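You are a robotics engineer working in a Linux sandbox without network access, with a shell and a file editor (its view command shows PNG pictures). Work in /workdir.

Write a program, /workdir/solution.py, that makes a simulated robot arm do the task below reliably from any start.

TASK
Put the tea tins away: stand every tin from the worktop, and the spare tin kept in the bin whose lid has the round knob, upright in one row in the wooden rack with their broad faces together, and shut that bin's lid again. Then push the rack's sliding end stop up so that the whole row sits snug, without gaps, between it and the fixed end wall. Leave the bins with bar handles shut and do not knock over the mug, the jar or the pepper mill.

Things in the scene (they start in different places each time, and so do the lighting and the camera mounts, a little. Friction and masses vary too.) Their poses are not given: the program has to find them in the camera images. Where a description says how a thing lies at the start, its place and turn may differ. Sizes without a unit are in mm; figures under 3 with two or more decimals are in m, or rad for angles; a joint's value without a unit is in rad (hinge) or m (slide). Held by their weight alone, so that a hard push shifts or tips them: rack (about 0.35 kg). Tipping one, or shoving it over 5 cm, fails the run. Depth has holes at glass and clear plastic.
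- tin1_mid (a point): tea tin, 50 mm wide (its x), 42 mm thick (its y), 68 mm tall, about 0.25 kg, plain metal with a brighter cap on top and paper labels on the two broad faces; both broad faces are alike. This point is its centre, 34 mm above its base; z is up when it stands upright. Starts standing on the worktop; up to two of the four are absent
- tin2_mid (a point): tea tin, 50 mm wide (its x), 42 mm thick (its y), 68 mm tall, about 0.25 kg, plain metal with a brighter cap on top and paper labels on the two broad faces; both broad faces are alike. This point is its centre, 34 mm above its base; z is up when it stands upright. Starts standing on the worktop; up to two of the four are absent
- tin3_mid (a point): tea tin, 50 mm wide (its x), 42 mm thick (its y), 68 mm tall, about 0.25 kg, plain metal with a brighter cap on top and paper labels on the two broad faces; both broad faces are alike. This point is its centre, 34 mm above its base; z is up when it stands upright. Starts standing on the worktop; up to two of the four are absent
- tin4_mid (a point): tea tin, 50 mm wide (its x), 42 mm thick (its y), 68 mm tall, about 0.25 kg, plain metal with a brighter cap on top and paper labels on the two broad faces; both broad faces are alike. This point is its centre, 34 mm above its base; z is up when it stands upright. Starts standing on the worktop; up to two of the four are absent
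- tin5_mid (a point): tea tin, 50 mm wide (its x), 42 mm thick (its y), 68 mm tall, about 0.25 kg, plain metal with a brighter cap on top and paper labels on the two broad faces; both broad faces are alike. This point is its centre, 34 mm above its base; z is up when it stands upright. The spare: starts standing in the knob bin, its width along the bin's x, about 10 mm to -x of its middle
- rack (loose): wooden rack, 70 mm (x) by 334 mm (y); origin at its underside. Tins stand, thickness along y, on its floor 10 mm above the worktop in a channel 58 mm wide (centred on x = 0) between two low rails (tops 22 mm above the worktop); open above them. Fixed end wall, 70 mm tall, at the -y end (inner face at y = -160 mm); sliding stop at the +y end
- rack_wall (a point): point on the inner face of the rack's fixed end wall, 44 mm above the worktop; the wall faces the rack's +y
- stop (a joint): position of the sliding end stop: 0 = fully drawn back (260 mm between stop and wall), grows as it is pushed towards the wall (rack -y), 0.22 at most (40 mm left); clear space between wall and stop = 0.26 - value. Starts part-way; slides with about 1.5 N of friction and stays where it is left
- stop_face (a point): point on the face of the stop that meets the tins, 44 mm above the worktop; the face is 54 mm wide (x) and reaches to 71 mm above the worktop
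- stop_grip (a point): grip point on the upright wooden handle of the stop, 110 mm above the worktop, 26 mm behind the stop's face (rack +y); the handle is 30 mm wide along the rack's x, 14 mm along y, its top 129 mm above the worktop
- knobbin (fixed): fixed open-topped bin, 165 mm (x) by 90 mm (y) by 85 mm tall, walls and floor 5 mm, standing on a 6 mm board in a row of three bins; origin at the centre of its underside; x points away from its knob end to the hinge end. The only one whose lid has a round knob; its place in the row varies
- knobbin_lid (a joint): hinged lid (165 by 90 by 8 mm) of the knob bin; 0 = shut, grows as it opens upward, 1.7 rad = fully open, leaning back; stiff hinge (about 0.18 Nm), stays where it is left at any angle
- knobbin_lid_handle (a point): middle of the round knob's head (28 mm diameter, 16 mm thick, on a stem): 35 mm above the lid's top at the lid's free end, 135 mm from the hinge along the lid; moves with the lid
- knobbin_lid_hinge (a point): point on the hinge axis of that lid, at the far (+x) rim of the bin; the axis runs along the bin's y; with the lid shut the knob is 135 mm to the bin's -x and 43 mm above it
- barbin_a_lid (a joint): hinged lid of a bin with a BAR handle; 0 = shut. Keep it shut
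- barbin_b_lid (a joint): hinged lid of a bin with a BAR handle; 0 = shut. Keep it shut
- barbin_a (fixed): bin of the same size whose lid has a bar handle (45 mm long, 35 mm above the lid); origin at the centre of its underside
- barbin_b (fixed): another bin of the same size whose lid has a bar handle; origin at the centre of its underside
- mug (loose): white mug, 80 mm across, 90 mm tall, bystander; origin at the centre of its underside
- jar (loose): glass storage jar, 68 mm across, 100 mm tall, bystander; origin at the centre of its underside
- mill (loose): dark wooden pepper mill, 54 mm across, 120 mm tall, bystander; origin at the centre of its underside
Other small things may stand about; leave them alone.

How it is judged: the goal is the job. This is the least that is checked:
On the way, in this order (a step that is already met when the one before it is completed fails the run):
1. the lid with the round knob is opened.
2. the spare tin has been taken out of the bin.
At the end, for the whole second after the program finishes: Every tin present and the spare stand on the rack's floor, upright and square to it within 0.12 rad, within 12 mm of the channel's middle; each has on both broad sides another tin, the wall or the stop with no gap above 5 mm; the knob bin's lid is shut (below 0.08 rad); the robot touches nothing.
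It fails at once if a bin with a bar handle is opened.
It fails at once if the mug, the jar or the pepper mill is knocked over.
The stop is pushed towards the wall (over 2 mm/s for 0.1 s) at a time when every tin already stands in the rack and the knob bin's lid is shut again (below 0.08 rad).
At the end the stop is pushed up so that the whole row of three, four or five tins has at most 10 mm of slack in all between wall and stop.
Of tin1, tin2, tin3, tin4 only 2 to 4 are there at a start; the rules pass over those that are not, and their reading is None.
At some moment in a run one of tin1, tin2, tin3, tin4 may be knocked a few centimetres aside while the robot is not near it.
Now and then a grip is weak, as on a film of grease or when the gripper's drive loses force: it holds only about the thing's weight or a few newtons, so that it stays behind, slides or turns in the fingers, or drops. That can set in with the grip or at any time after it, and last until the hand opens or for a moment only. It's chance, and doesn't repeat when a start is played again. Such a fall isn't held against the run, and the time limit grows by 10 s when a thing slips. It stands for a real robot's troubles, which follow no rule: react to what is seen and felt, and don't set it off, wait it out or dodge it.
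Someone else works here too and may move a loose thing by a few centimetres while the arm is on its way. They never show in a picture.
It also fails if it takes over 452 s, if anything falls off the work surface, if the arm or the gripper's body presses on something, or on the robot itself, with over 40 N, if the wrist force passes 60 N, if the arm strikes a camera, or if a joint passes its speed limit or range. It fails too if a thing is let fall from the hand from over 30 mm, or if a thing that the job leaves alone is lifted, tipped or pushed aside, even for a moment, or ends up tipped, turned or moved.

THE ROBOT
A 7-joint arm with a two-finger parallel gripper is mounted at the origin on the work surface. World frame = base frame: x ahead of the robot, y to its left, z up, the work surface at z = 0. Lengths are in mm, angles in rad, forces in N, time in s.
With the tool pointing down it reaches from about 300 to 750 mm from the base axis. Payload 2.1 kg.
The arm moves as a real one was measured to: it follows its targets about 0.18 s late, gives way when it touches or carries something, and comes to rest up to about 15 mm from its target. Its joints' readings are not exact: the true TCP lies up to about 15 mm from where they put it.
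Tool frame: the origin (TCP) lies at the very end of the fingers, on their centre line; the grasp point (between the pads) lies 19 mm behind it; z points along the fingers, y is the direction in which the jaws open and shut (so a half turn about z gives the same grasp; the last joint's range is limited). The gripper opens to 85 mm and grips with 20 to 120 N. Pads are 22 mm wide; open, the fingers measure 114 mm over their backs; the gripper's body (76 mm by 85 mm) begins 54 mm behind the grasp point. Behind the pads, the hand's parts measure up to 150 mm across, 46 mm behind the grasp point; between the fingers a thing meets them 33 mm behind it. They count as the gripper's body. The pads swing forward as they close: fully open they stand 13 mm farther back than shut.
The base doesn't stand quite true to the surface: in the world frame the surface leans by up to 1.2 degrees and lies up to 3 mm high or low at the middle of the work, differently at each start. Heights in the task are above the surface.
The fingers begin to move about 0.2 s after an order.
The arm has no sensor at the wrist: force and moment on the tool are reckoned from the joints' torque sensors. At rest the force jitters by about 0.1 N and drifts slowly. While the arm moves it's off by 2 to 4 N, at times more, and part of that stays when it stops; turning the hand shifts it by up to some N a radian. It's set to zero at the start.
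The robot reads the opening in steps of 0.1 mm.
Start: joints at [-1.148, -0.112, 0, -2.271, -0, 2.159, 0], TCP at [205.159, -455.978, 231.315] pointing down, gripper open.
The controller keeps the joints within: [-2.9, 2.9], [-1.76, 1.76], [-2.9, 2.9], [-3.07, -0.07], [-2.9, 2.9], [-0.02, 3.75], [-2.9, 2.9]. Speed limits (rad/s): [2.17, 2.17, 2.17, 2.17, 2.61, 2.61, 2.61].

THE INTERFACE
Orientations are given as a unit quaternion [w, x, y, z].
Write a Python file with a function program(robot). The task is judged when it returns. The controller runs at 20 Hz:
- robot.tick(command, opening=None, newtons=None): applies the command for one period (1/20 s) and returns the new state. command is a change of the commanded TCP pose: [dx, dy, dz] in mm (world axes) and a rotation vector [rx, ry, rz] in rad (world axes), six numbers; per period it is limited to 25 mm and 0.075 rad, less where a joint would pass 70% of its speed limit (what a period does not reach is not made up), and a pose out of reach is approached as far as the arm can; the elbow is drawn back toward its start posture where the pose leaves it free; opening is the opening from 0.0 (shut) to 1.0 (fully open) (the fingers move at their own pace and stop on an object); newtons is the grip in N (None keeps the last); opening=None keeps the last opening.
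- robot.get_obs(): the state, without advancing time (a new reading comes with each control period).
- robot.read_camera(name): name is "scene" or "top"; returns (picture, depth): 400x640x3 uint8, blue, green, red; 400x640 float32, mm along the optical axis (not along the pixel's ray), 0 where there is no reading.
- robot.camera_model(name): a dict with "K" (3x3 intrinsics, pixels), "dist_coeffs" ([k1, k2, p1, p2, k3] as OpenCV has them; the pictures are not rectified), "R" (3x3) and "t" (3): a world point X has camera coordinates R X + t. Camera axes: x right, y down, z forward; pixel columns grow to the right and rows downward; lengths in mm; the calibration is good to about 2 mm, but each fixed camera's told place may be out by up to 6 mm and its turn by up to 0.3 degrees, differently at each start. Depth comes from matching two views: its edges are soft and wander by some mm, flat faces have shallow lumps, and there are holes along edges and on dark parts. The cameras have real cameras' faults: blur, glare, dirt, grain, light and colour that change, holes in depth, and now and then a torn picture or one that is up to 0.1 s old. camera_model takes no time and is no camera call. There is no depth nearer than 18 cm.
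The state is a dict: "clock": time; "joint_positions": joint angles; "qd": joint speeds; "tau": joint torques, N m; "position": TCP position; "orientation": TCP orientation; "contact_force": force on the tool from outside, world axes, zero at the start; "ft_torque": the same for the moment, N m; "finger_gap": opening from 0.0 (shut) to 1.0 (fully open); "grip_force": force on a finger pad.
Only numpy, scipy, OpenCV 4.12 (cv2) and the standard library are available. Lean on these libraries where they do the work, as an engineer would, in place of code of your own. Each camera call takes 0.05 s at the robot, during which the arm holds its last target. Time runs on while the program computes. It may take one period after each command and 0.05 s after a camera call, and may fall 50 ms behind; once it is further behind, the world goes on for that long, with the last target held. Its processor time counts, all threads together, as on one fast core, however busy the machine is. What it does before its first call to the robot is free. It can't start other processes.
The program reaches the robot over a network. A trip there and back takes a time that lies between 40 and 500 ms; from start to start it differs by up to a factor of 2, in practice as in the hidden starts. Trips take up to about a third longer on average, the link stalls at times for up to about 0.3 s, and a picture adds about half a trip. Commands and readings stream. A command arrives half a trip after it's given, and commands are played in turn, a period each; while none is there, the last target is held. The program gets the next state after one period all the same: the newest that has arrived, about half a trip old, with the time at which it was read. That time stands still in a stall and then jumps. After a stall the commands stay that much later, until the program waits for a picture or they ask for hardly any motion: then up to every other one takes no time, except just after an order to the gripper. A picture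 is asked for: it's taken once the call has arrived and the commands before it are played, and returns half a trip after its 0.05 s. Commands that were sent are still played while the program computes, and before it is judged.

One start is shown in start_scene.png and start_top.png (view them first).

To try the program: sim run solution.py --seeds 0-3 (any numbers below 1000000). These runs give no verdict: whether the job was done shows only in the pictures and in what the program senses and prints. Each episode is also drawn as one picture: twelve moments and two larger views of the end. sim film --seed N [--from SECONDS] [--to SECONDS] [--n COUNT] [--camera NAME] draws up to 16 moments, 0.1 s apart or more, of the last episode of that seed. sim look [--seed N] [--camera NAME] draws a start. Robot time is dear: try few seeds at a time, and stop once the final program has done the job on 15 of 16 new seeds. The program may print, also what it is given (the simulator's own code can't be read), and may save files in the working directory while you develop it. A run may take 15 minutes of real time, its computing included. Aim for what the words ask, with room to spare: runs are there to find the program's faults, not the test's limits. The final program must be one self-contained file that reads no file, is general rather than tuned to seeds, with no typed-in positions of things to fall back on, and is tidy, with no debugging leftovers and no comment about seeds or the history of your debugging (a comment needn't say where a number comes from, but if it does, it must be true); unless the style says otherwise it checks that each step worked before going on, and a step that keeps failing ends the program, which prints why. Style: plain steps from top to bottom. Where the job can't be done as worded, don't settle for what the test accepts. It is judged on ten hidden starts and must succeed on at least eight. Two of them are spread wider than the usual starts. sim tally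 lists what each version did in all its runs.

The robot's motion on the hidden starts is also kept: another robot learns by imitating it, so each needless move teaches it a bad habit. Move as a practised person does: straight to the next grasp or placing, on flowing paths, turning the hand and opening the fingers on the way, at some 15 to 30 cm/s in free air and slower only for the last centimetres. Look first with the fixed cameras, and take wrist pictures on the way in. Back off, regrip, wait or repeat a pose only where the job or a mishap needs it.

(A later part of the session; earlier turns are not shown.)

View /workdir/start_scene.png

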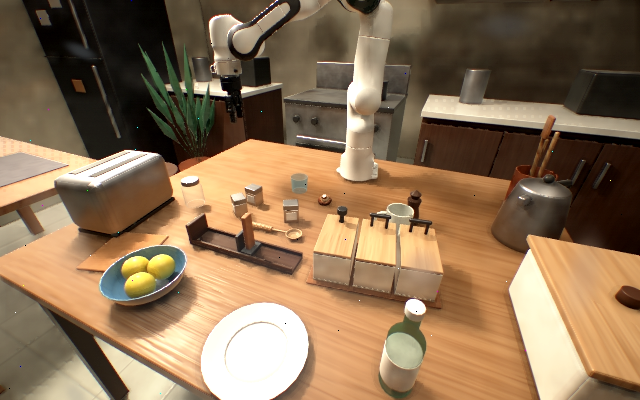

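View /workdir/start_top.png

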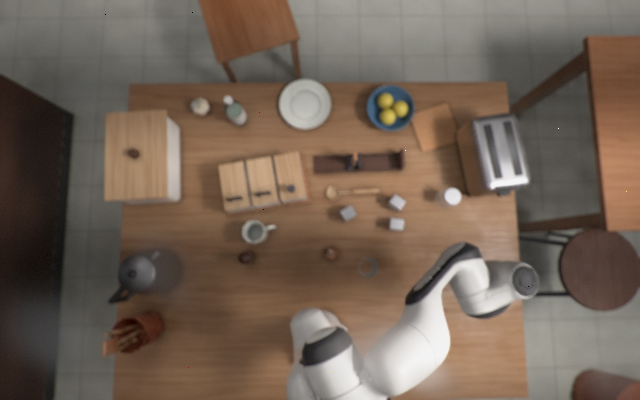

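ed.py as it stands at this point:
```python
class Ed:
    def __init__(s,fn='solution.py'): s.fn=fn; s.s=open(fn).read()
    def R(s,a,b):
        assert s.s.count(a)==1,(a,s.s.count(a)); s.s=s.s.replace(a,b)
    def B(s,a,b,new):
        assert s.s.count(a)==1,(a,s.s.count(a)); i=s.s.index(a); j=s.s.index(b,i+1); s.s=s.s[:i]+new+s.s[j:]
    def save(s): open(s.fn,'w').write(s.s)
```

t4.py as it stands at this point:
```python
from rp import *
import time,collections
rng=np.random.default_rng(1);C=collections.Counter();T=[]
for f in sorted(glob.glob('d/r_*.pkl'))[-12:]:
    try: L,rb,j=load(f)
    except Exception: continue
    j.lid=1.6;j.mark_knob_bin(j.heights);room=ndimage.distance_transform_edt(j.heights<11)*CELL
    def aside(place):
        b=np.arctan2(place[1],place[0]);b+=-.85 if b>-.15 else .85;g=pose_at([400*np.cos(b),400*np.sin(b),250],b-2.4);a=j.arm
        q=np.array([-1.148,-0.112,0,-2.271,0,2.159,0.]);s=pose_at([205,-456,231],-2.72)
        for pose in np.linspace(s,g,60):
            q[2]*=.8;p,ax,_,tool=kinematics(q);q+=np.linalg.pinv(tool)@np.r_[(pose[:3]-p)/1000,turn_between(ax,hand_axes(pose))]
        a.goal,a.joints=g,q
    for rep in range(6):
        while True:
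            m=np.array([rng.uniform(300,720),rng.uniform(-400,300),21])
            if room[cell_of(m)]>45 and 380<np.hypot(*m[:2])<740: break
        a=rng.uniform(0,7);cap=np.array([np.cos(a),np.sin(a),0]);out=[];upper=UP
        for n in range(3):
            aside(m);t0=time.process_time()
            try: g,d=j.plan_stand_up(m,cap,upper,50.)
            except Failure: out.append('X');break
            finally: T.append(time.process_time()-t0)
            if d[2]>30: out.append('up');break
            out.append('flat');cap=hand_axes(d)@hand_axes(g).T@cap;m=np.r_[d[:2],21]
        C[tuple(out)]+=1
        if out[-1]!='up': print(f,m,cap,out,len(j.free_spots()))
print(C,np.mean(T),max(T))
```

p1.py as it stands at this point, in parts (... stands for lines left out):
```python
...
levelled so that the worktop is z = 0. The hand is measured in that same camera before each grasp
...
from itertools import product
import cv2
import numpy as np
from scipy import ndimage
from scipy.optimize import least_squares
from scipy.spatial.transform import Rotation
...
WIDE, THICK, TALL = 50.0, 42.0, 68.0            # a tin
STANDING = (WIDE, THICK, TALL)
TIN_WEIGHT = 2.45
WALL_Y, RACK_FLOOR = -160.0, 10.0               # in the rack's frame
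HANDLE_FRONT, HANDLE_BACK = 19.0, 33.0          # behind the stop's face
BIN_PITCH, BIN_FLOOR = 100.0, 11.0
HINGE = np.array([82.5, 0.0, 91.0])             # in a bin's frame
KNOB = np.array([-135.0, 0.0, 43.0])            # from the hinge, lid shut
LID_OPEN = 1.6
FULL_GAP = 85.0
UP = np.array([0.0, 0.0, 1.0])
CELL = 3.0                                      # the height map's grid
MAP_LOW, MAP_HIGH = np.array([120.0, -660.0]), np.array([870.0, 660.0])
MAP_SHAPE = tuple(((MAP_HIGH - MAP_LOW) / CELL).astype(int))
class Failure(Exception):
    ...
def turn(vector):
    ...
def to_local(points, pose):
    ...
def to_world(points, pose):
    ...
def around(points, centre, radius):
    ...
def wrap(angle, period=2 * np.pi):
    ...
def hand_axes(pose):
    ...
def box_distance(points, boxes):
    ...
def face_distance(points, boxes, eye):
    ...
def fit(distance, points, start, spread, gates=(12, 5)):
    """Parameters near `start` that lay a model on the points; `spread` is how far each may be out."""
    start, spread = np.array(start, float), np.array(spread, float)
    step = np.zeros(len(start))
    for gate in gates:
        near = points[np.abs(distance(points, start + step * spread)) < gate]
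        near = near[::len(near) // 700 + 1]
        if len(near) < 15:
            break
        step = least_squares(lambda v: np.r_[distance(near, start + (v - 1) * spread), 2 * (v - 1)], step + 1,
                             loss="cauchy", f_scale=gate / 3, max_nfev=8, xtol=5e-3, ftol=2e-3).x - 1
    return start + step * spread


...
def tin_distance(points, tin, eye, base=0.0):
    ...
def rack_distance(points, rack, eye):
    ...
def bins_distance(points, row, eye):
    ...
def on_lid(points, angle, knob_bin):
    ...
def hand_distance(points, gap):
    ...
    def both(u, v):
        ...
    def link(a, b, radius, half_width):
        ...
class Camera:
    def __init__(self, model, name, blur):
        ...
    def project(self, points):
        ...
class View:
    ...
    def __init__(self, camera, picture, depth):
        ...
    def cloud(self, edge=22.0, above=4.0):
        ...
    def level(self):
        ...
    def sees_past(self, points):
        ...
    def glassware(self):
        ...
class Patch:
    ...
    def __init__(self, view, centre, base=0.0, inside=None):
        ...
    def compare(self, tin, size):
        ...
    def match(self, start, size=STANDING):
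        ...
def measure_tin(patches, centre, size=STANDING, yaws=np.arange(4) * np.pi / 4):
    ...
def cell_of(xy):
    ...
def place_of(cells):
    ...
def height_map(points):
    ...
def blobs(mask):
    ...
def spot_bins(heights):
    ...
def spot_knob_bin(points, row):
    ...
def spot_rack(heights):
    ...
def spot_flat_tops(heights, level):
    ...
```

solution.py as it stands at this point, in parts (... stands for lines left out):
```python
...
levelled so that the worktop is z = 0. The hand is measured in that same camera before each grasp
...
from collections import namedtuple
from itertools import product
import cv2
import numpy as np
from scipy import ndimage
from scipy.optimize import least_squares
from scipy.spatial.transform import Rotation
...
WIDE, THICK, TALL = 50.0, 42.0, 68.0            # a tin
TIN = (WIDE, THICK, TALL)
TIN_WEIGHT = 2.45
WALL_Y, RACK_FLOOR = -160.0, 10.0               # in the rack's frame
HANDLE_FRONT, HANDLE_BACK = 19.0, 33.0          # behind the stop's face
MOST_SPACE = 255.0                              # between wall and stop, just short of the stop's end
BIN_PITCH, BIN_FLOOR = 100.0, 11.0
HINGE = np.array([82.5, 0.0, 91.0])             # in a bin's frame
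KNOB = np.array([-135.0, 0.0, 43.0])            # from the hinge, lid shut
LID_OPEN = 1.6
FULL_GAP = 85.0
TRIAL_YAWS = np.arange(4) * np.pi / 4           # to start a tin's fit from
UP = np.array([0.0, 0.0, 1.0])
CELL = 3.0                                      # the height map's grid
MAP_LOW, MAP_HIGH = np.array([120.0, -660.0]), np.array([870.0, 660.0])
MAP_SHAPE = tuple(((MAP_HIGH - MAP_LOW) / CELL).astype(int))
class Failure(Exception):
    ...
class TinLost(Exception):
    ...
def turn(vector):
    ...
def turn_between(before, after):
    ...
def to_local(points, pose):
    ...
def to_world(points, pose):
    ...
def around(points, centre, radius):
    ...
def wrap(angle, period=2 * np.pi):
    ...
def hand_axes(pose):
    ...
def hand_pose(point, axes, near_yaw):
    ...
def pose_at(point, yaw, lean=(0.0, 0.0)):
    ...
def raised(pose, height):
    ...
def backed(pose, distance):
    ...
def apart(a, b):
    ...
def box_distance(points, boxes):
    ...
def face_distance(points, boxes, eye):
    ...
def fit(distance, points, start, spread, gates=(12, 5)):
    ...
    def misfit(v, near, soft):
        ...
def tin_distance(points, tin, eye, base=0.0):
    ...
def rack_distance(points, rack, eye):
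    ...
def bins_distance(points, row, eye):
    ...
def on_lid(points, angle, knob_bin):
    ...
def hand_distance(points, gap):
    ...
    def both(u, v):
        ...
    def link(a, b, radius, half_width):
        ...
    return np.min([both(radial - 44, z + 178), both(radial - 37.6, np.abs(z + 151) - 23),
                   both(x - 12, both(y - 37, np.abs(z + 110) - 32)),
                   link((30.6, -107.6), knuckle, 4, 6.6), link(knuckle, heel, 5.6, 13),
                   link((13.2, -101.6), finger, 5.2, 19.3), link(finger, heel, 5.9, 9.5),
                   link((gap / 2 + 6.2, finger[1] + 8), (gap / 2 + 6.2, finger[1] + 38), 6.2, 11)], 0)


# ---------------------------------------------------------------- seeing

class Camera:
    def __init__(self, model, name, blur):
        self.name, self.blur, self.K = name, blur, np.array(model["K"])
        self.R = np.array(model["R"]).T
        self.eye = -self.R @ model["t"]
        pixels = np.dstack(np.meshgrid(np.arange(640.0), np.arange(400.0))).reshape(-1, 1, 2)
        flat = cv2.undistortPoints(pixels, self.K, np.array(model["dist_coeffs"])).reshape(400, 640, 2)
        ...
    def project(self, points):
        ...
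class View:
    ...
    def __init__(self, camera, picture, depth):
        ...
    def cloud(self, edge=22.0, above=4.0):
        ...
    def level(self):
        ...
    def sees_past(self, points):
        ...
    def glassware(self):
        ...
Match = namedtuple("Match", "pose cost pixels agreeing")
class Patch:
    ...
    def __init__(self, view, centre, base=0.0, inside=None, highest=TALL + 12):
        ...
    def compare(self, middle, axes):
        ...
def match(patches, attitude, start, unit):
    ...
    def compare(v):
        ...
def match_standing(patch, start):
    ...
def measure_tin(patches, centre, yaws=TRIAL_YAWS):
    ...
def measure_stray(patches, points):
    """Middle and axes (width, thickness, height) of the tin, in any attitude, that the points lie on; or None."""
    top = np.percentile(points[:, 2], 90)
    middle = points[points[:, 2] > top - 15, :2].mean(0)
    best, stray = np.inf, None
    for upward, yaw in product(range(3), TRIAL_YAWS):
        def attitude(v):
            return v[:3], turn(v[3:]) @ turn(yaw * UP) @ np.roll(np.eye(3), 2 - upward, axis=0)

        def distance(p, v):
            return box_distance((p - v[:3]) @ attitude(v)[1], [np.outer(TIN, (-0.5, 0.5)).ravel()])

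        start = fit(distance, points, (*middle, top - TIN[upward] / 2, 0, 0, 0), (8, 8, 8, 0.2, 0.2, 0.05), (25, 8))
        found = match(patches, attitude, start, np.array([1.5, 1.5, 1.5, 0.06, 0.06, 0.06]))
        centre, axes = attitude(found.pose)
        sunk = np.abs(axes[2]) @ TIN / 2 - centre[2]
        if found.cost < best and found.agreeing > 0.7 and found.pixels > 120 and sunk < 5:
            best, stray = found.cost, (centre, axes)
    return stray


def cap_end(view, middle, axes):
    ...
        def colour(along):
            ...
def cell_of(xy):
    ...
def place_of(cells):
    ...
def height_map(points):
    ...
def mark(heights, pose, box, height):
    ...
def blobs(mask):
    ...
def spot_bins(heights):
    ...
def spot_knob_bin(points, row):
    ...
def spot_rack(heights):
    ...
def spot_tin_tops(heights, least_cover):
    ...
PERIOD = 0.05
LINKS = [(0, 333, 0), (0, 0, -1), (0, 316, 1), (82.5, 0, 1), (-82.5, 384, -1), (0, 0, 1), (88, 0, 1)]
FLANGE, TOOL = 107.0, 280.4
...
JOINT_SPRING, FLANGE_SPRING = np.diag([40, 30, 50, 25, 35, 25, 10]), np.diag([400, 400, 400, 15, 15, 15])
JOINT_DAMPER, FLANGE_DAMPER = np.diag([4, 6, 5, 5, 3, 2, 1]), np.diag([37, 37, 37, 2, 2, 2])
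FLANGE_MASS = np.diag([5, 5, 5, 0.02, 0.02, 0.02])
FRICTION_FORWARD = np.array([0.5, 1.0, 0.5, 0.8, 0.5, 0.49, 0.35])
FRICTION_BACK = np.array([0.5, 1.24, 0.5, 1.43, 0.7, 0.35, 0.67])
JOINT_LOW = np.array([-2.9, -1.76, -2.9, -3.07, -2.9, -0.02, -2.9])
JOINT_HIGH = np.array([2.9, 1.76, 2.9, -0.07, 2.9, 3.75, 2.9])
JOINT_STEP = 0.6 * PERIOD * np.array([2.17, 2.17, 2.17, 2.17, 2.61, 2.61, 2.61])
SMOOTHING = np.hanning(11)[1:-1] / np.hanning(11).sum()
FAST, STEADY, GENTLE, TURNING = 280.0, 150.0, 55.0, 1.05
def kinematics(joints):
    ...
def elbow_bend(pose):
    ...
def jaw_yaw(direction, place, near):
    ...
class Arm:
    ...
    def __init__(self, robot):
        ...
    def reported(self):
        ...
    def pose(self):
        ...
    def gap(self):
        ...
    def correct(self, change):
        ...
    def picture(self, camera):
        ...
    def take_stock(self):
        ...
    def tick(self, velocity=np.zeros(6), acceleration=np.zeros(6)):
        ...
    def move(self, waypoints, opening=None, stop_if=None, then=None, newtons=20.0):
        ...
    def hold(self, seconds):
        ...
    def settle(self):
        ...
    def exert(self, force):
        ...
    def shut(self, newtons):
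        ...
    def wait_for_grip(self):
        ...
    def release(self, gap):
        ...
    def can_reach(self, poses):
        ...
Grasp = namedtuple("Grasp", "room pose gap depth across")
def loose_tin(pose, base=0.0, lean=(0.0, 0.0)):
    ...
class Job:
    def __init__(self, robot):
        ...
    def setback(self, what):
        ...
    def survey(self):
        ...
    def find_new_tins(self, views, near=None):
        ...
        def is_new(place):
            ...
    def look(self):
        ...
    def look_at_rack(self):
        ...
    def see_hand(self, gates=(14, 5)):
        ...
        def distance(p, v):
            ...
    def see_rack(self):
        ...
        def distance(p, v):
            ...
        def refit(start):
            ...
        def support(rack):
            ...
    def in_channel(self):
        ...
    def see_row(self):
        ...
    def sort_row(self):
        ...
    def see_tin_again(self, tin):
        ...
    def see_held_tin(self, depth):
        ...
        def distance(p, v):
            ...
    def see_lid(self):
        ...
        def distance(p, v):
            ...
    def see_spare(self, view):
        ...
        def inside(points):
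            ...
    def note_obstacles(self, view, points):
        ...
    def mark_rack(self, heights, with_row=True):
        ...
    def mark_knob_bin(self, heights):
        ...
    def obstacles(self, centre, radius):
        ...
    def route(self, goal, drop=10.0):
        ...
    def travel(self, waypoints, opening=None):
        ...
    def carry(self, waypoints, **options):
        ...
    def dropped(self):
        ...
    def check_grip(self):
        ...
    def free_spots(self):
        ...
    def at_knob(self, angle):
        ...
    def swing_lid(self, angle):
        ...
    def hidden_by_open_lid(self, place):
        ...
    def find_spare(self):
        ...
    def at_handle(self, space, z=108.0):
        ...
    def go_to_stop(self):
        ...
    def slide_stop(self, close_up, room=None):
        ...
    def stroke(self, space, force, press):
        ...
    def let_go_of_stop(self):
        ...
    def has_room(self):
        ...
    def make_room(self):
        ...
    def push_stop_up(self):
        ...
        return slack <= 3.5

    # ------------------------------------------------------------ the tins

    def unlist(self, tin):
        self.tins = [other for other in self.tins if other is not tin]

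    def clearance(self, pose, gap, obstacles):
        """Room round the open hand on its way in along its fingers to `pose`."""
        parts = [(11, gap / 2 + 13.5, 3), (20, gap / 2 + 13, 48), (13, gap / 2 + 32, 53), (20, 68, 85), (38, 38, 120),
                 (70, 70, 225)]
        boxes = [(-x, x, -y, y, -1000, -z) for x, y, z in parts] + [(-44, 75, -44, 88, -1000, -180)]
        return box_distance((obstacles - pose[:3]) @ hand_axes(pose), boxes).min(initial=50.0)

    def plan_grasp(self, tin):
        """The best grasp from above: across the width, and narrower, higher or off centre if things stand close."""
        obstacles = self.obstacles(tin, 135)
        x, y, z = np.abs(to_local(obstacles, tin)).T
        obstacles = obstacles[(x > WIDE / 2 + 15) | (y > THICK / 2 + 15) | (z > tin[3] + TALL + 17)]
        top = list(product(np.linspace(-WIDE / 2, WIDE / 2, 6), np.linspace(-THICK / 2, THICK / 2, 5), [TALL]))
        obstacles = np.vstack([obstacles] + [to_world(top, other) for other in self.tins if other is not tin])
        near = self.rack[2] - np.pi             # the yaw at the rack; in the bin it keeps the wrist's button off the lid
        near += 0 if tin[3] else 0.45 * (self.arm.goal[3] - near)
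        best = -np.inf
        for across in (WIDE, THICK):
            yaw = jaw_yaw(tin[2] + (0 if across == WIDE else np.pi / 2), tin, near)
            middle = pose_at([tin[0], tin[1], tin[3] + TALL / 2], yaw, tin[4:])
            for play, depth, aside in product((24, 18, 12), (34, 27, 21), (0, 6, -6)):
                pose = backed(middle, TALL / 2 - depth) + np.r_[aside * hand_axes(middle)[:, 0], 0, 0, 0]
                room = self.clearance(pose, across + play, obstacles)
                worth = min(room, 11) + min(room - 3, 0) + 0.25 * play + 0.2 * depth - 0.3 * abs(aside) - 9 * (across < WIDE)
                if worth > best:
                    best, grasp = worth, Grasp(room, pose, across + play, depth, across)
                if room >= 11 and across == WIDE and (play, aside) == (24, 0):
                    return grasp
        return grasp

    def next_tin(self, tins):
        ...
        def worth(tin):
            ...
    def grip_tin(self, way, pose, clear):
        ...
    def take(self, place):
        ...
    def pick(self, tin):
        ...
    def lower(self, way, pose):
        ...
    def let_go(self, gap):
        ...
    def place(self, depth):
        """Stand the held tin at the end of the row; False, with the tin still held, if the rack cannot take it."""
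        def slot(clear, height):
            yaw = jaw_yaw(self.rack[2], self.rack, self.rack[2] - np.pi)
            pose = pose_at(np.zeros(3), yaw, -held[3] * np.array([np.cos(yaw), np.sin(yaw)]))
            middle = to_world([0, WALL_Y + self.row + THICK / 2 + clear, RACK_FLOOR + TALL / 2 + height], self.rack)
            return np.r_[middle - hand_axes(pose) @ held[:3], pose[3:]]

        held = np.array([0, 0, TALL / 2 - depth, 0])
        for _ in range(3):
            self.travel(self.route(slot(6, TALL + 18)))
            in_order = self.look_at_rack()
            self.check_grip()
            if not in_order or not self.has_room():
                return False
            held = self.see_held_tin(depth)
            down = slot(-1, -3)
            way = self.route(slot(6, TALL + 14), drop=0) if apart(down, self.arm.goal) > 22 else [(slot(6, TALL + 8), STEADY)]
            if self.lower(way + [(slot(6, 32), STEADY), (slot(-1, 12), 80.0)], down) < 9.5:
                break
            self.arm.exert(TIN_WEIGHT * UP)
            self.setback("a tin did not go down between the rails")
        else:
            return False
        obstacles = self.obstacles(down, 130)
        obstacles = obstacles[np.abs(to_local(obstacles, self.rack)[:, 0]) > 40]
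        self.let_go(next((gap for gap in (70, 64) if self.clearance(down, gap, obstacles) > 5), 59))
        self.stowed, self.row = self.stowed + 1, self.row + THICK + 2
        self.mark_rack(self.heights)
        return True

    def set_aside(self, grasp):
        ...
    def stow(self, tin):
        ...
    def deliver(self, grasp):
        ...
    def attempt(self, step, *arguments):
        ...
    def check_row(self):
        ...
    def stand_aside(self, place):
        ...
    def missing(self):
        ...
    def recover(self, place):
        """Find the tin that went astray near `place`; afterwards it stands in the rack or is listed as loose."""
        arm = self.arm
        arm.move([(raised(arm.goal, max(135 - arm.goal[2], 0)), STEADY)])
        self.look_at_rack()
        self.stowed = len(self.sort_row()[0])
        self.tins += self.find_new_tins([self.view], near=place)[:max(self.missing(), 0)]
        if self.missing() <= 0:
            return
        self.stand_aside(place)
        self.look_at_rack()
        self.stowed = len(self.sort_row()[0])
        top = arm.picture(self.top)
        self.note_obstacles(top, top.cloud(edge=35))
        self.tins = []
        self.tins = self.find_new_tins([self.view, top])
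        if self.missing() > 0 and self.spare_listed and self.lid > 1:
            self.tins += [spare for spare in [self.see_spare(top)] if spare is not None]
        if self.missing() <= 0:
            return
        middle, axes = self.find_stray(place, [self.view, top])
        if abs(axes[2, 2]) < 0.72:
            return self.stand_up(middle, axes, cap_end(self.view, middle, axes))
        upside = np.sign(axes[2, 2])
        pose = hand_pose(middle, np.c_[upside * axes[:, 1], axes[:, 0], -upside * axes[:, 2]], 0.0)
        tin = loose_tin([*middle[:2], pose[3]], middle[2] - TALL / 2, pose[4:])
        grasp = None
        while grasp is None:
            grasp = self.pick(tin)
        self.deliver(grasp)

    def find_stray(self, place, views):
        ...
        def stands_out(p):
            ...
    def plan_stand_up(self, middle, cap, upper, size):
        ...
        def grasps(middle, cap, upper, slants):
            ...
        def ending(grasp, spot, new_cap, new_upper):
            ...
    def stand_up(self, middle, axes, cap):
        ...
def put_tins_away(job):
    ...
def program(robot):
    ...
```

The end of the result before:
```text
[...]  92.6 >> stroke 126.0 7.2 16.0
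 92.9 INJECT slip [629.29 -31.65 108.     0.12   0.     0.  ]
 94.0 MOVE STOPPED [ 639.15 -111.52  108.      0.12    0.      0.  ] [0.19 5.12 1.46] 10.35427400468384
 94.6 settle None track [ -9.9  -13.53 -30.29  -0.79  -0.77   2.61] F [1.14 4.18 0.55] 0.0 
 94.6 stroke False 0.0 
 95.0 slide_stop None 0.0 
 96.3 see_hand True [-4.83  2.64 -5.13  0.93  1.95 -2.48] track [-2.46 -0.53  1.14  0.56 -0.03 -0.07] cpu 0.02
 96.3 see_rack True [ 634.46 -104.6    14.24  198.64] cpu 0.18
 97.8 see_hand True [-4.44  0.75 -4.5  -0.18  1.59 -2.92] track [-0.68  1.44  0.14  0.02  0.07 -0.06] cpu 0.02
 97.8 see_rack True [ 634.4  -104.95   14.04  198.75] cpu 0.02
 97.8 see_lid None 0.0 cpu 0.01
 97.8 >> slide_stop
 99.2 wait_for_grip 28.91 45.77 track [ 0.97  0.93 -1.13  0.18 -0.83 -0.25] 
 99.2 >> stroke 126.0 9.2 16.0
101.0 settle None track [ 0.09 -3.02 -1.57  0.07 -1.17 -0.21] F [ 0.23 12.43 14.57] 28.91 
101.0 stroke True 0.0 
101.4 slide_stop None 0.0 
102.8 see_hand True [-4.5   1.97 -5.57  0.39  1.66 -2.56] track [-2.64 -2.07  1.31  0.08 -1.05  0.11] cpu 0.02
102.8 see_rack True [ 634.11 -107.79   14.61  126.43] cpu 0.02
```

```bash
cd /workdir && python3 - <<'E'
from ed import Ed
e=Ed()
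e.R('''        """From above the handle: push the row snug if `close_up`, then draw the stop back to leave `room` after it."""''',
'''        """From above the handle: push the row snug if `close_up`, then draw the stop back to leave `room` after it.

        Returns whether the handle stayed in the fingers.
        """''')
e.R('''            self.setback("the stop's handle got away")
''','''            self.setback("the stop's handle got away")
        return held
''')
e.R('''        self.go_to_stop()
        to_come = self.total - self.stowed
        if not self.has_room():
            self.slide_stop(close_up=self.row + to_come * (THICK + 2) + 14 > MOST_SPACE, room=to_come * THICK + 36)
''','''        to_come = self.total - self.stowed
        while True:
            self.go_to_stop()
            spread_out = self.row + to_come * (THICK + 2) + 14 > MOST_SPACE
            if self.has_room() or self.slide_stop(close_up=spread_out, room=to_come * THICK + 36):
                return
''')
e.R('''        self.slide_stop(close_up=True)
''','''        if not self.slide_stop(close_up=True):
            return False
''')
e.save()
E
ls -t pics | head -3; python3 - <<'E'
import cv2,glob,os,numpy as np
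fs=sorted(glob.glob('/workdir/pics/film_*'),key=os.path.getmtime)[-2:]
cv2.imwrite('/workdir/pics/p.png',np.vstack([cv2.resize(cv2.imread(f)[840:1020,680:1100],None,fx=3,fy=3,interpolation=cv2.INTER_CUBIC) for f in fs]))
E
```

View /workdir/pics/p.png

```text
film_56_35.png
film_56_34.png
film_54_35.png
```

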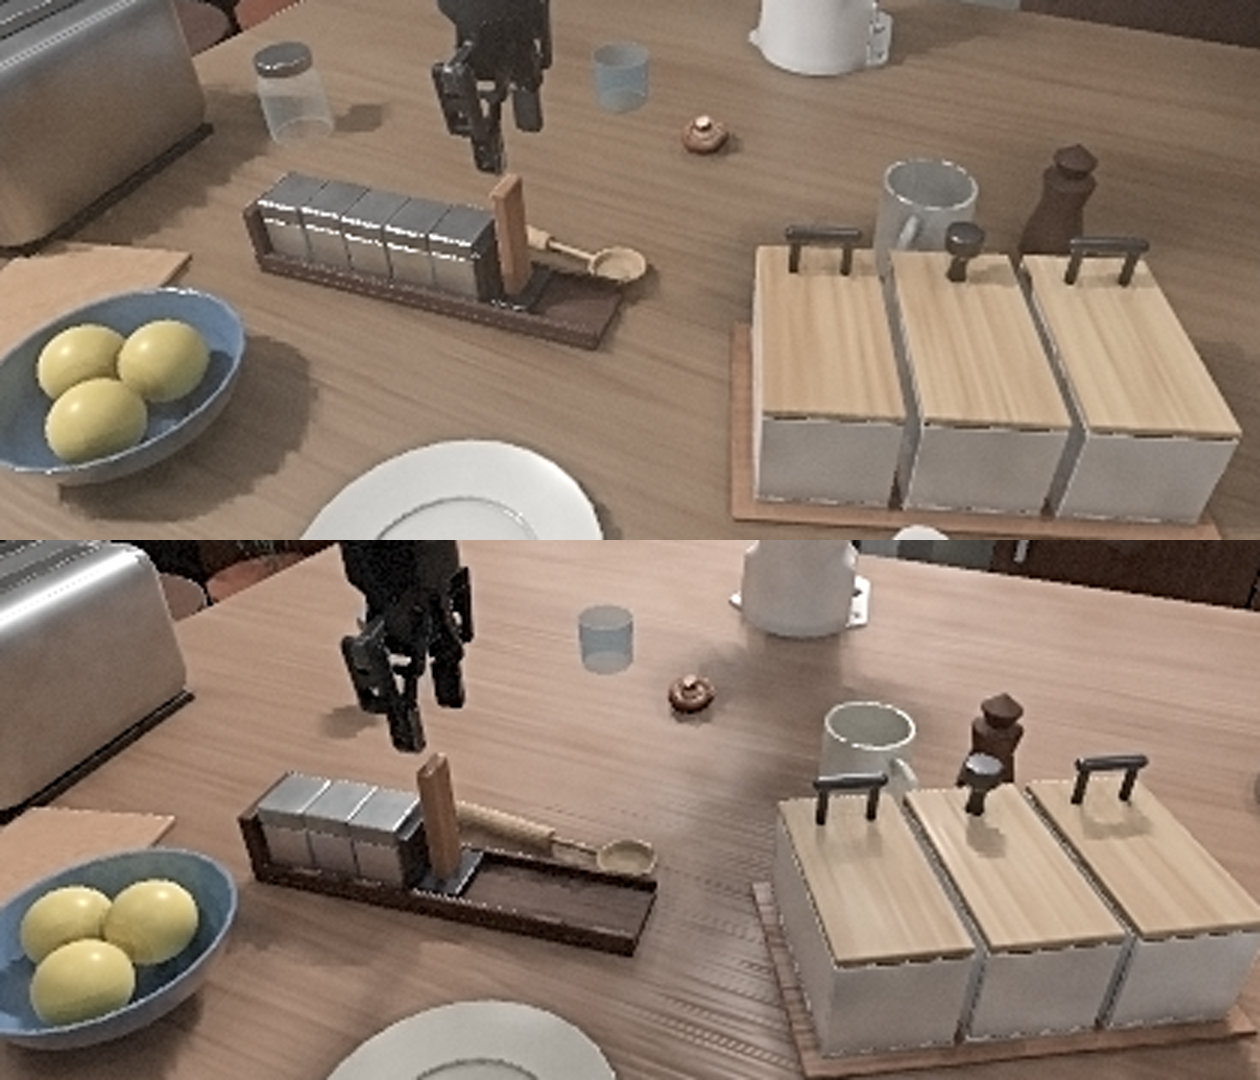

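```bash
cd /workdir && awk 'length>120{print FILENAME": "FNR": "$0}' solution.py; python3 -m pyflakes solution.py 2>&1 | head; python3 - <<'E'
import re,ast,collections
s=open('solution.py').read();c=collections.Counter(re.findall(r'[A-Za-z_]\w*',s))
t=ast.parse(s)
names={n.name for n in ast.walk(t) if isinstance(n,(ast.FunctionDef,ast.ClassDef))}|{n.id for n in ast.walk(t) if isinstance(n,ast.Name) and isinstance(n.ctx,ast.Store)}|{n.attr for n in ast.walk(t) if isinstance(n,ast.Attribute) and isinstance(n.ctx,ast.Store)}
print([n for n in names if c[n]<2])
for f in ast.walk(t):
    if isinstance(f,ast.FunctionDef):
        st={n.id for n in ast.walk(f) if isinstance(n,ast.Name) and isinstance(n.ctx,ast.Store)}|{a.arg for a in f.args.args};ld={n.id for n in ast.walk(f) if isinstance(n,ast.Name) and isinstance(n.ctx,ast.Load)}
        if st-ld-{'_'}: print(f.name,st-ld-{'_'})
E
grep -n -i "seed\|dbg\|debug" solution.py
```

```text
solution.py: 135:         v = least_squares(misfit, v, args=(near[::len(near) // 700 + 1], gate / 2.5), max_nfev=8, xtol=5e-3, ftol=2e-3).x
solution.py: 304:     return match([patch], lambda v: (np.r_[v[:2], patch.base + TALL / 2], turn(v[2] * UP)), start, np.array([1.5, 1.5, 0.06]))
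solution.py: 352:             spots = [face + a * axes[:, 2] + b * axes[:, 1 - k] for a in along + np.arange(-3, 4, 2) for b in range(-10, 11, 4)]
solution.py: 357:             vote += weight * abs(facing) * (np.abs(colour(18) - colour(0)).sum() - np.abs(colour(-18) - colour(0)).sum())
solution.py: 390:     mask = cv2.morphologyEx(((heights > 80) & (heights < 155)).astype(np.uint8), cv2.MORPH_OPEN, np.ones((5, 5), np.uint8))
solution.py: 516:         return hand_pose(self.level @ position + self.lift + self.error[:3], turn(self.error[3:]) @ self.level @ axes, rough_yaw)
solution.py: 559:         step /= max(1, np.linalg.norm(step[:3]) / 22, np.linalg.norm(step[3:]) / 0.07, *np.abs(inverse @ step) / JOINT_STEP)
solution.py: 645:                 joints += np.linalg.pinv(tool) @ np.r_[(pose[:3] - position) / 1000, turn_between(axes, hand_axes(pose))]
solution.py: 836:         """Where along the channel each tin ends: a list for those that stand flat on its floor, and one for the others."""
solution.py: 1012:             way = [(raised(grasp, 45), STEADY)] if apart(grasp, arm.goal) < 20 else self.route(raised(grasp, 45), drop=0)
solution.py: 1013:             held = (arm.move(way + [(raised(grasp, 12), STEADY), (grasp, GENTLE)], then=lambda: arm.shut(20), newtons=14)
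solution.py: 1017:                 arm.move([(self.at_knob(a), STEADY if a > 0.1 else 80.0) for a in angles], stop_if=lambda: arm.gap() < 20)
solution.py: 1162:         near = self.rack[2] - np.pi             # the yaw at the rack; in the bin it keeps the wrist's button off the lid
solution.py: 1171:                 worth = min(room, 11) + min(room - 3, 0) + 0.25 * play + 0.2 * depth - 0.3 * abs(aside) - 9 * (across < WIDE)
solution.py: 1187:         """Follow `way`, go in to `pose` from `clear` before it and shut the fingers; returns the gap, or 0 if stopped."""
solution.py: 1253:             way = self.route(slot(6, TALL + 14), drop=0) if apart(down, self.arm.goal) > 22 else [(slot(6, TALL + 8), STEADY)]
solution.py: 1372:             patches = [Patch(view, centre, inside=lambda p: stands_out(p) | (p[..., 2] < 14), highest=190) for view in views]
solution.py: 1403:         for _, grasp in sorted(grasps(middle, cap, upper, (0, 0.3, -0.3, 0.6, -0.6)), key=lambda each: -min(each[0], 8)):
['program']
clearance {'self'}
```

```bash
cd /workdir && python3 - <<'E'
from ed import Ed
e=Ed()
e.R('''        v = least_squares(misfit, v, args=(near[::len(near) // 700 + 1], gate / 2.5), max_nfev=8, xtol=5e-3, ftol=2e-3).x
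''','''        near = near[::len(near) // 700 + 1]
        v = least_squares(misfit, v, args=(near, gate / 2.5), max_nfev=8, xtol=5e-3, ftol=2e-3).x
''')
e.R('''    return match([patch], lambda v: (np.r_[v[:2], patch.base + TALL / 2], turn(v[2] * UP)), start, np.array([1.5, 1.5, 0.06]))
''','''    def attitude(v):
        return np.r_[v[:2], patch.base + TALL / 2], turn(v[2] * UP)

    return match([patch], attitude, start, np.array([1.5, 1.5, 0.06]))
''')
e.R('''            spots = [face + a * axes[:, 2] + b * axes[:, 1 - k] for a in along + np.arange(-3, 4, 2) for b in range(-10, 11, 4)]
''','''            spots = [face + (along + a) * axes[:, 2] + b * axes[:, 1 - k]
                     for a, b in product(range(-3, 4, 2), range(-10, 11, 4))]
''')
e.R('''            vote += weight * abs(facing) * (np.abs(colour(18) - colour(0)).sum() - np.abs(colour(-18) - colour(0)).sum())
''','''            ahead, behind = (np.abs(colour(along) - colour(0)).sum() for along in (18, -18))
            vote += weight * abs(facing) * (ahead - behind)
''')
e.R('''    mask = cv2.morphologyEx(((heights > 80) & (heights < 155)).astype(np.uint8), cv2.MORPH_OPEN, np.ones((5, 5), np.uint8))
''','''    mask = ((heights > 80) & (heights < 155)).astype(np.uint8)
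    mask = cv2.morphologyEx(mask, cv2.MORPH_OPEN, np.ones((5, 5), np.uint8))
''')
e.R('''        return hand_pose(self.level @ position + self.lift + self.error[:3], turn(self.error[3:]) @ self.level @ axes, rough_yaw)
''','''        position, axes = self.level @ position + self.lift + self.error[:3], turn(self.error[3:]) @ self.level @ axes
        return hand_pose(position, axes, rough_yaw)
''')
e.R('''        step /= max(1, np.linalg.norm(step[:3]) / 22, np.linalg.norm(step[3:]) / 0.07, *np.abs(inverse @ step) / JOINT_STEP)
''','''        step /= max(1, np.linalg.norm(step[:3]) / 22, np.linalg.norm(step[3:]) / 0.07,
                    *np.abs(inverse @ step) / JOINT_STEP)
''')
e.R('''                joints += np.linalg.pinv(tool) @ np.r_[(pose[:3] - position) / 1000, turn_between(axes, hand_axes(pose))]
''','''                step = np.r_[(pose[:3] - position) / 1000, turn_between(axes, hand_axes(pose))]
                joints += np.linalg.pinv(tool) @ step
''')
e.R("Where along the channel each tin ends: a list for those that stand flat on its floor, and one for the others.","Where along the channel each tin ends: one list for those that stand flat, and one for the others.")
e.R('''            way = [(raised(grasp, 45), STEADY)] if apart(grasp, arm.goal) < 20 else self.route(raised(grasp, 45), drop=0)
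            held = (arm.move(way + [(raised(grasp, 12), STEADY), (grasp, GENTLE)], then=lambda: arm.shut(20), newtons=14)
                    and abs(arm.wait_for_grip() - 27.5) < 5)
''','''            above = raised(grasp, 45)
            way = [(above, STEADY)] if apart(grasp, arm.goal) < 20 else self.route(above, drop=0)
            way += [(raised(grasp, 12), STEADY), (grasp, GENTLE)]
            held = arm.move(way, then=lambda: arm.shut(20), newtons=14) and abs(arm.wait_for_grip() - 27.5) < 5
''')
e.R('''                arm.move([(self.at_knob(a), STEADY if a > 0.1 else 80.0) for a in angles], stop_if=lambda: arm.gap() < 20)
''','''                arc = [(self.at_knob(a), STEADY if a > 0.1 else 80.0) for a in angles]
                arm.move(arc, stop_if=lambda: arm.gap() < 20)
''')
e.R("        near = self.rack[2] - np.pi             # the yaw at the rack; in the bin it keeps the wrist's button off the lid","        near = self.rack[2] - np.pi             # the yaw at the rack; it keeps the wrist's button off the open lid")
e.R('''                worth = min(room, 11) + min(room - 3, 0) + 0.25 * play + 0.2 * depth - 0.3 * abs(aside) - 9 * (across < WIDE)
''','''                worth = (min(room, 11) + min(room - 3, 0) + 0.25 * play + 0.2 * depth - 0.3 * abs(aside)
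                         - 9 * (across < WIDE))
''')
e.R("Follow `way`, go in to `pose` from `clear` before it and shut the fingers; returns the gap, or 0 if stopped.","Follow `way`, go in to `pose` from `clear` before it and grip; returns the gap, or 0 if stopped.")
e.R('''            way = self.route(slot(6, TALL + 14), drop=0) if apart(down, self.arm.goal) > 22 else [(slot(6, TALL + 8), STEADY)]
''','''            moved = apart(down, self.arm.goal) > 22
            way = self.route(slot(6, TALL + 14), drop=0) if moved else [(slot(6, TALL + 8), STEADY)]
''')
e.R('''            patches = [Patch(view, centre, inside=lambda p: stands_out(p) | (p[..., 2] < 14), highest=190) for view in views]
''','''            patches = [Patch(view, centre, inside=lambda p: stands_out(p) | (p[..., 2] < 14), highest=190)
                       for view in views]
''')
e.R('''        for _, grasp in sorted(grasps(middle, cap, upper, (0, 0.3, -0.3, 0.6, -0.6)), key=lambda each: -min(each[0], 8)):
''','''        steep = grasps(middle, cap, upper, (0, 0.3, -0.3, 0.6, -0.6))
        for _, grasp in sorted(steep, key=lambda each: -min(each[0], 8)):
''')
i=e.s.index("    def clearance(self");j=e.s.index("    def plan_grasp")
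body=e.s[i:j];e.s=e.s[:i]+e.s[j:]
body=''.join(l[4:] if l.strip() else l for l in body.splitlines(True)).replace("(self, ","(")
e.R("# ---------------------------------------------------------------- seeing\n",body+"\n# ---------------------------------------------------------------- seeing\n")
e.s=e.s.replace("self.clearance(","clearance(")
e.R('''        self.tins = []
        self.tins = self.find_new_tins([self.view, top])''','''        self.tins.clear()                       # others may have been moved too: list them all afresh
        self.tins += self.find_new_tins([self.view, top])''')
e.save()
E
awk 'length>120' solution.py; grep -n -A10 "^def clearance" solution.py; cat > t5.py <<'E'
from solution import *
import pickle,glob,time
np.set_printoptions(precision=2,suppress=True,linewidth=220)
G=sorted(glob.glob('d/g_*'));O=pickle.load(open(G[0],'rb'))['obs']
class Rb:
    def __init__(s,D): s.D=D
    def camera_model(s,n): return s.D[n+'_m']
    def get_obs(s): return O
    def read_camera(s,n): return s.D[n][0]
for f in G+sorted(glob.glob('d/e1*')):
    j=Job(Rb(pickle.load(open(f,'rb'))));r=j.survey();print(r,j.rack,len(j.tins),[(round(g[0]),g[2],g[3],g[4]) for g in map(j.plan_grasp,j.tins)])
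E
python3 t5.py; python3 t4.py | tail -1
```

```text
190:def clearance(pose, gap, obstacles):
191-    """Room round the open hand on its way in along its fingers to `pose`."""
192-    parts = [(11, gap / 2 + 13.5, 3), (20, gap / 2 + 13, 48), (13, gap / 2 + 32, 53), (20, 68, 85), (38, 38, 120),
193-             (70, 70, 225)]
194-    boxes = [(-x, x, -y, y, -1000, -z) for x, y, z in parts] + [(-44, 75, -44, 88, -1000, -180)]
195-    return box_distance((obstacles - pose[:3]) @ hand_axes(pose), boxes).min(initial=50.0)
196-
197-
198-# ---------------------------------------------------------------- seeing
199-
200-class Camera:
None [ 652.6  -107.65    0.11  188.9 ] 4 [(24, 74.0, 34, 50.0), (50, 74.0, 34, 50.0), (41, 74.0, 34, 50.0), (50, 74.0, 34, 50.0)]
None [604.68 -90.69   0.02 210.07] 4 [(25, 74.0, 34, 50.0), (26, 74.0, 34, 50.0), (10, 74.0, 34, 50.0), (21, 74.0, 34, 50.0)]
None [632.71 -57.83  -0.12 139.11] 2 [(13, 74.0, 21, 50.0), (50, 74.0, 34, 50.0)]
None [ 601.32 -227.72   -0.1   160.77] 2 [(50, 74.0, 34, 50.0), (28, 74.0, 34, 50.0)]
None [662.69 -79.31   0.07 147.97] 3 [(50, 74.0, 34, 50.0), (22, 74.0, 34, 50.0), (45, 74.0, 34, 50.0)]
None [ 579.45 -123.76   -0.03  121.93] 4 [(50, 74.0, 34, 50.0), (50, 74.0, 34, 50.0), (21, 74.0, 34, 50.0), (33, 74.0, 34, 50.0)]
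None [ 579.98 -171.19    0.07  133.68] 3 [(27, 74.0, 34, 50.0), (25, 74.0, 34, 50.0), (12, 74.0, 34, 50.0)]
None [ 624.18 -140.23   -0.07  189.21] 3 [(24, 74.0, 34, 50.0), (46, 74.0, 34, 50.0), (30, 74.0, 34, 50.0)]
None [ 653.52 -110.82   -0.09  169.68] 4 [(39, 74.0, 34, 50.0), (48, 74.0, 34, 50.0), (32, 74.0, 34, 50.0), (26, 74.0, 34, 50.0)]
None [580.55  -6.1   -0.08 185.37] 4 [(17, 74.0, 34, 50.0), (12, 68.0, 34, 50.0), (37, 74.0, 34, 50.0), (11, 62.0, 34, 50.0)]
None [ 601.37 -220.9    -0.11  206.36] 4 [(32, 74.0, 34, 50.0), (50, 74.0, 34, 50.0), (24, 74.0, 34, 50.0), (30, 74.0, 34, 50.0)]
None [ 620.1  -194.61   -0.06  211.83] 2 [(38, 74.0, 34, 50.0), (22, 74.0, 34, 50.0)]
None [642.26 -50.47   0.09 157.28] 4 [(20, 74.0, 34, 50.0), (18, 74.0, 34, 50.0), (22, 74.0, 34, 50.0), (47, 74.0, 34, 50.0)]
None [ 606.43 -175.98   -0.11  163.44] 3 [(26, 74.0, 34, 50.0), (50, 74.0, 34, 50.0), (41, 74.0, 34, 50.0)]
None [680.32 -22.4   -0.04 157.31] 4 [(26, 74.0, 34, 50.0), (48, 74.0, 34, 50.0), (46, 74.0, 34, 50.0), (27, 74.0, 34, 50.0)]
None [ 592.9  -168.58   -0.03  199.78] 2 [(14, 74.0, 34, 50.0), (43, 74.0, 34, 50.0)]
None [ 602.99 -230.     -0.11  123.3 ] 3 [(34, 74.0, 34, 50.0), (12, 74.0, 34, 50.0), (14, 74.0, 34, 50.0)]
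None [ 559.15 -159.76    0.    178.78] 2 [(50, 74.0, 34, 50.0), (27, 74.0, 34, 50.0)]
None [605.67 -69.52  -0.1  189.11] 4 [(29, 66.0, 34, 42.0), (19, 74.0, 34, 50.0), (18, 74.0, 34, 50.0), (19, 74.0, 34, 50.0)]
None [ 505.16 -193.87   -0.1   157.02] 2 [(41, 74.0, 34, 50.0), (42, 74.0, 34, 50.0)]
None [641.77 -96.78  -0.1  160.  ] 3 [(44, 74.0, 34, 50.0), (30, 74.0, 34, 50.0), (28, 74.0, 34, 50.0)]
None [ 620.78 -117.39   -0.05  214.09] 4 [(36, 74.0, 34, 50.0), (34, 74.0, 34, 50.0), (28, 74.0, 34, 50.0), (13, 74.0, 34, 50.0)]
Counter({('flat', 'up'): 24, ('X',): 17, ('up',): 11, ('flat', 'flat', 'up'): 8}) 0.8543682960599999 3.844027769
```

```bash
cd /workdir && python3 t4.py; cat >> t5.py <<'E'
f=(G+sorted(glob.glob('d/e1*')))[18];j=Job(Rb(pickle.load(open(f,'rb'))));j.survey();t=j.tins[0];print(f,t,j.knob_bin)
o=to_local(j.obstacles(t,100),t);o=o[((abs(o[:,0])>40)|(abs(o[:,1])>36))&(o[:,2]>20)];print(len(o),o.min(0),o.max(0),o[np.argsort(np.hypot(o[:,0],o[:,1]))[:12]].round().tolist())
E
python3 t5.py | tail -2
```

```text
d/r_26240387.pkl [ 475.88 -342.57   21.  ] [0.98 0.2  0.  ] ['X'] 13
d/r_26240387.pkl [ 558.88 -377.54   21.  ] [ 0.81 -0.59  0.  ] ['X'] 13
d/r_26240387.pkl [ 321.91 -252.02   21.  ] [0.57 0.82 0.  ] ['X'] 13
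d/r_26240387.pkl [ 509.35 -374.13   21.  ] [ 0.9  -0.44  0.  ] ['X'] 13
d/r_26240387.pkl [ 479.61 -314.23   21.  ] [0.89 0.46 0.  ] ['X'] 13
d/r_26240419.pkl [382.91 -65.98  21.  ] [-0.9   0.43  0.  ] ['X'] 13
d/r_2668114725.pkl [ 366.54 -260.3    21.  ] [-0.42  0.91  0.  ] ['X'] 14
d/r_2668114725.pkl [553.37  48.08  21.  ] [-0.99  0.11  0.  ] ['X'] 14
d/r_2668114725.pkl [692.01 -87.87  21.  ] [ 0.39 -0.92  0.  ] ['X'] 14
d/r_2668114725.pkl [478.36 103.39  21.  ] [ 0.63 -0.78  0.  ] ['X'] 14
d/r_2668114725.pkl [699.73 -59.69  21.  ] [0.93 0.37 0.  ] ['X'] 14
d/r_2692822140.pkl [582.74  58.53  21.  ] [1.   0.04 0.  ] ['X'] 13
d/r_2692822140.pkl [ 687.24 -109.64   21.  ] [0.97 0.24 0.  ] ['X'] 13
d/r_2692822140.pkl [ 402.78 -247.72   21.  ] [-0.67  0.74  0.  ] ['X'] 13
d/r_2692822140.pkl [465.26 127.85  21.  ] [-0.22 -0.98  0.  ] ['X'] 13
d/r_2692822140.pkl [ 349.97 -248.81   21.  ] [-0.91  0.42  0.  ] ['X'] 13
d/r_2692822140.pkl [ 323.03 -241.86   21.  ] [ 0.87 -0.49  0.  ] ['X'] 13
Counter({('flat', 'up'): 24, ('X',): 17, ('up',): 11, ('flat', 'flat', 'up'): 8}) 0.8627929044800002 3.8773421590000012
d/g_1799223380614.pkl [ 302.41 -366.55    3.01    0.      0.      0.  ] [560.48 303.27   0.34]
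173 [-99.72 -29.34  20.71] [ 75.76  48.58 104.48] [[40.0, 49.0, 32.0], [-68.0, -8.0, 100.0], [-67.0, -11.0, 97.0], [-68.0, -5.0, 102.0], [-68.0, -2.0, 100.0], [-69.0, 1.0, 97.0], [-69.0, 4.0, 97.0], [-70.0, 7.0, 97.0], [52.0, 47.0, 23.0], [-70.0, 10.0, 100.0], [-71.0, -8.0, 103.0], [-70.0, -11.0, 98.0]]
```

```bash
cd /workdir && cat > t6.py <<'E'
import solution,collections,numpy as np
from solution import *
W=collections.Counter()
def can_reach(self, poses):
    joints, start = self.joints.copy(), self.goal
    for n,end in enumerate(poses):
        for pose in np.linspace(start, end, 14):
            joints[2] *= 0.9
            position, axes, _, tool = kinematics(joints)
            joints += np.linalg.pinv(tool) @ np.r_[(pose[:3] - position) / 1000, turn_between(axes, hand_axes(pose))]
            room = np.minimum(joints - JOINT_LOW, JOINT_HIGH - joints)
            if room.min() < 0.2: W[len(poses),n,'j%d'%(room.argmin()+1)]+=1;return False
            if abs(joints[2]) > 1: W[len(poses),n,'tw']+=1;return False
            if elbow_bend(pose) < 0.4: W[len(poses),n,'far']+=1;return False
        start = end
    W[len(poses),'ok']+=1
    return True
Arm.can_reach=can_reach
exec(open('t4.py').read());print(sorted(W.items(),key=lambda x:-x[1]))
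E
python3 t6.py | tail -2
```

```text
Counter({('flat', 'up'): 24, ('X',): 17, ('up',): 11, ('flat', 'flat', 'up'): 8}) 0.8624551656099999 3.8751965689999963
[((2, 'ok'), 3148), ((3, 'ok'), 2773), ((2, 0, 'j4'), 1285), ((3, 1, 'j7'), 892), ((2, 0, 'j7'), 592), ((2, 1, 'j7'), 521), ((3, 1, 'j4'), 423), ((2, 0, 'far'), 412), ((2, 0, 'tw'), 241), ((3, 2, 'j7'), 83), ((3, 1, 'tw'), 9), ((3, 2, 'j5'), 8), ((3, 2, 'j4'), 3), ((2, 0, 'j5'), 2), ((2, 1, 'j5'), 2), ((2, 1, 'tw'), 2), ((3, 2, 'j6'), 1)]
```

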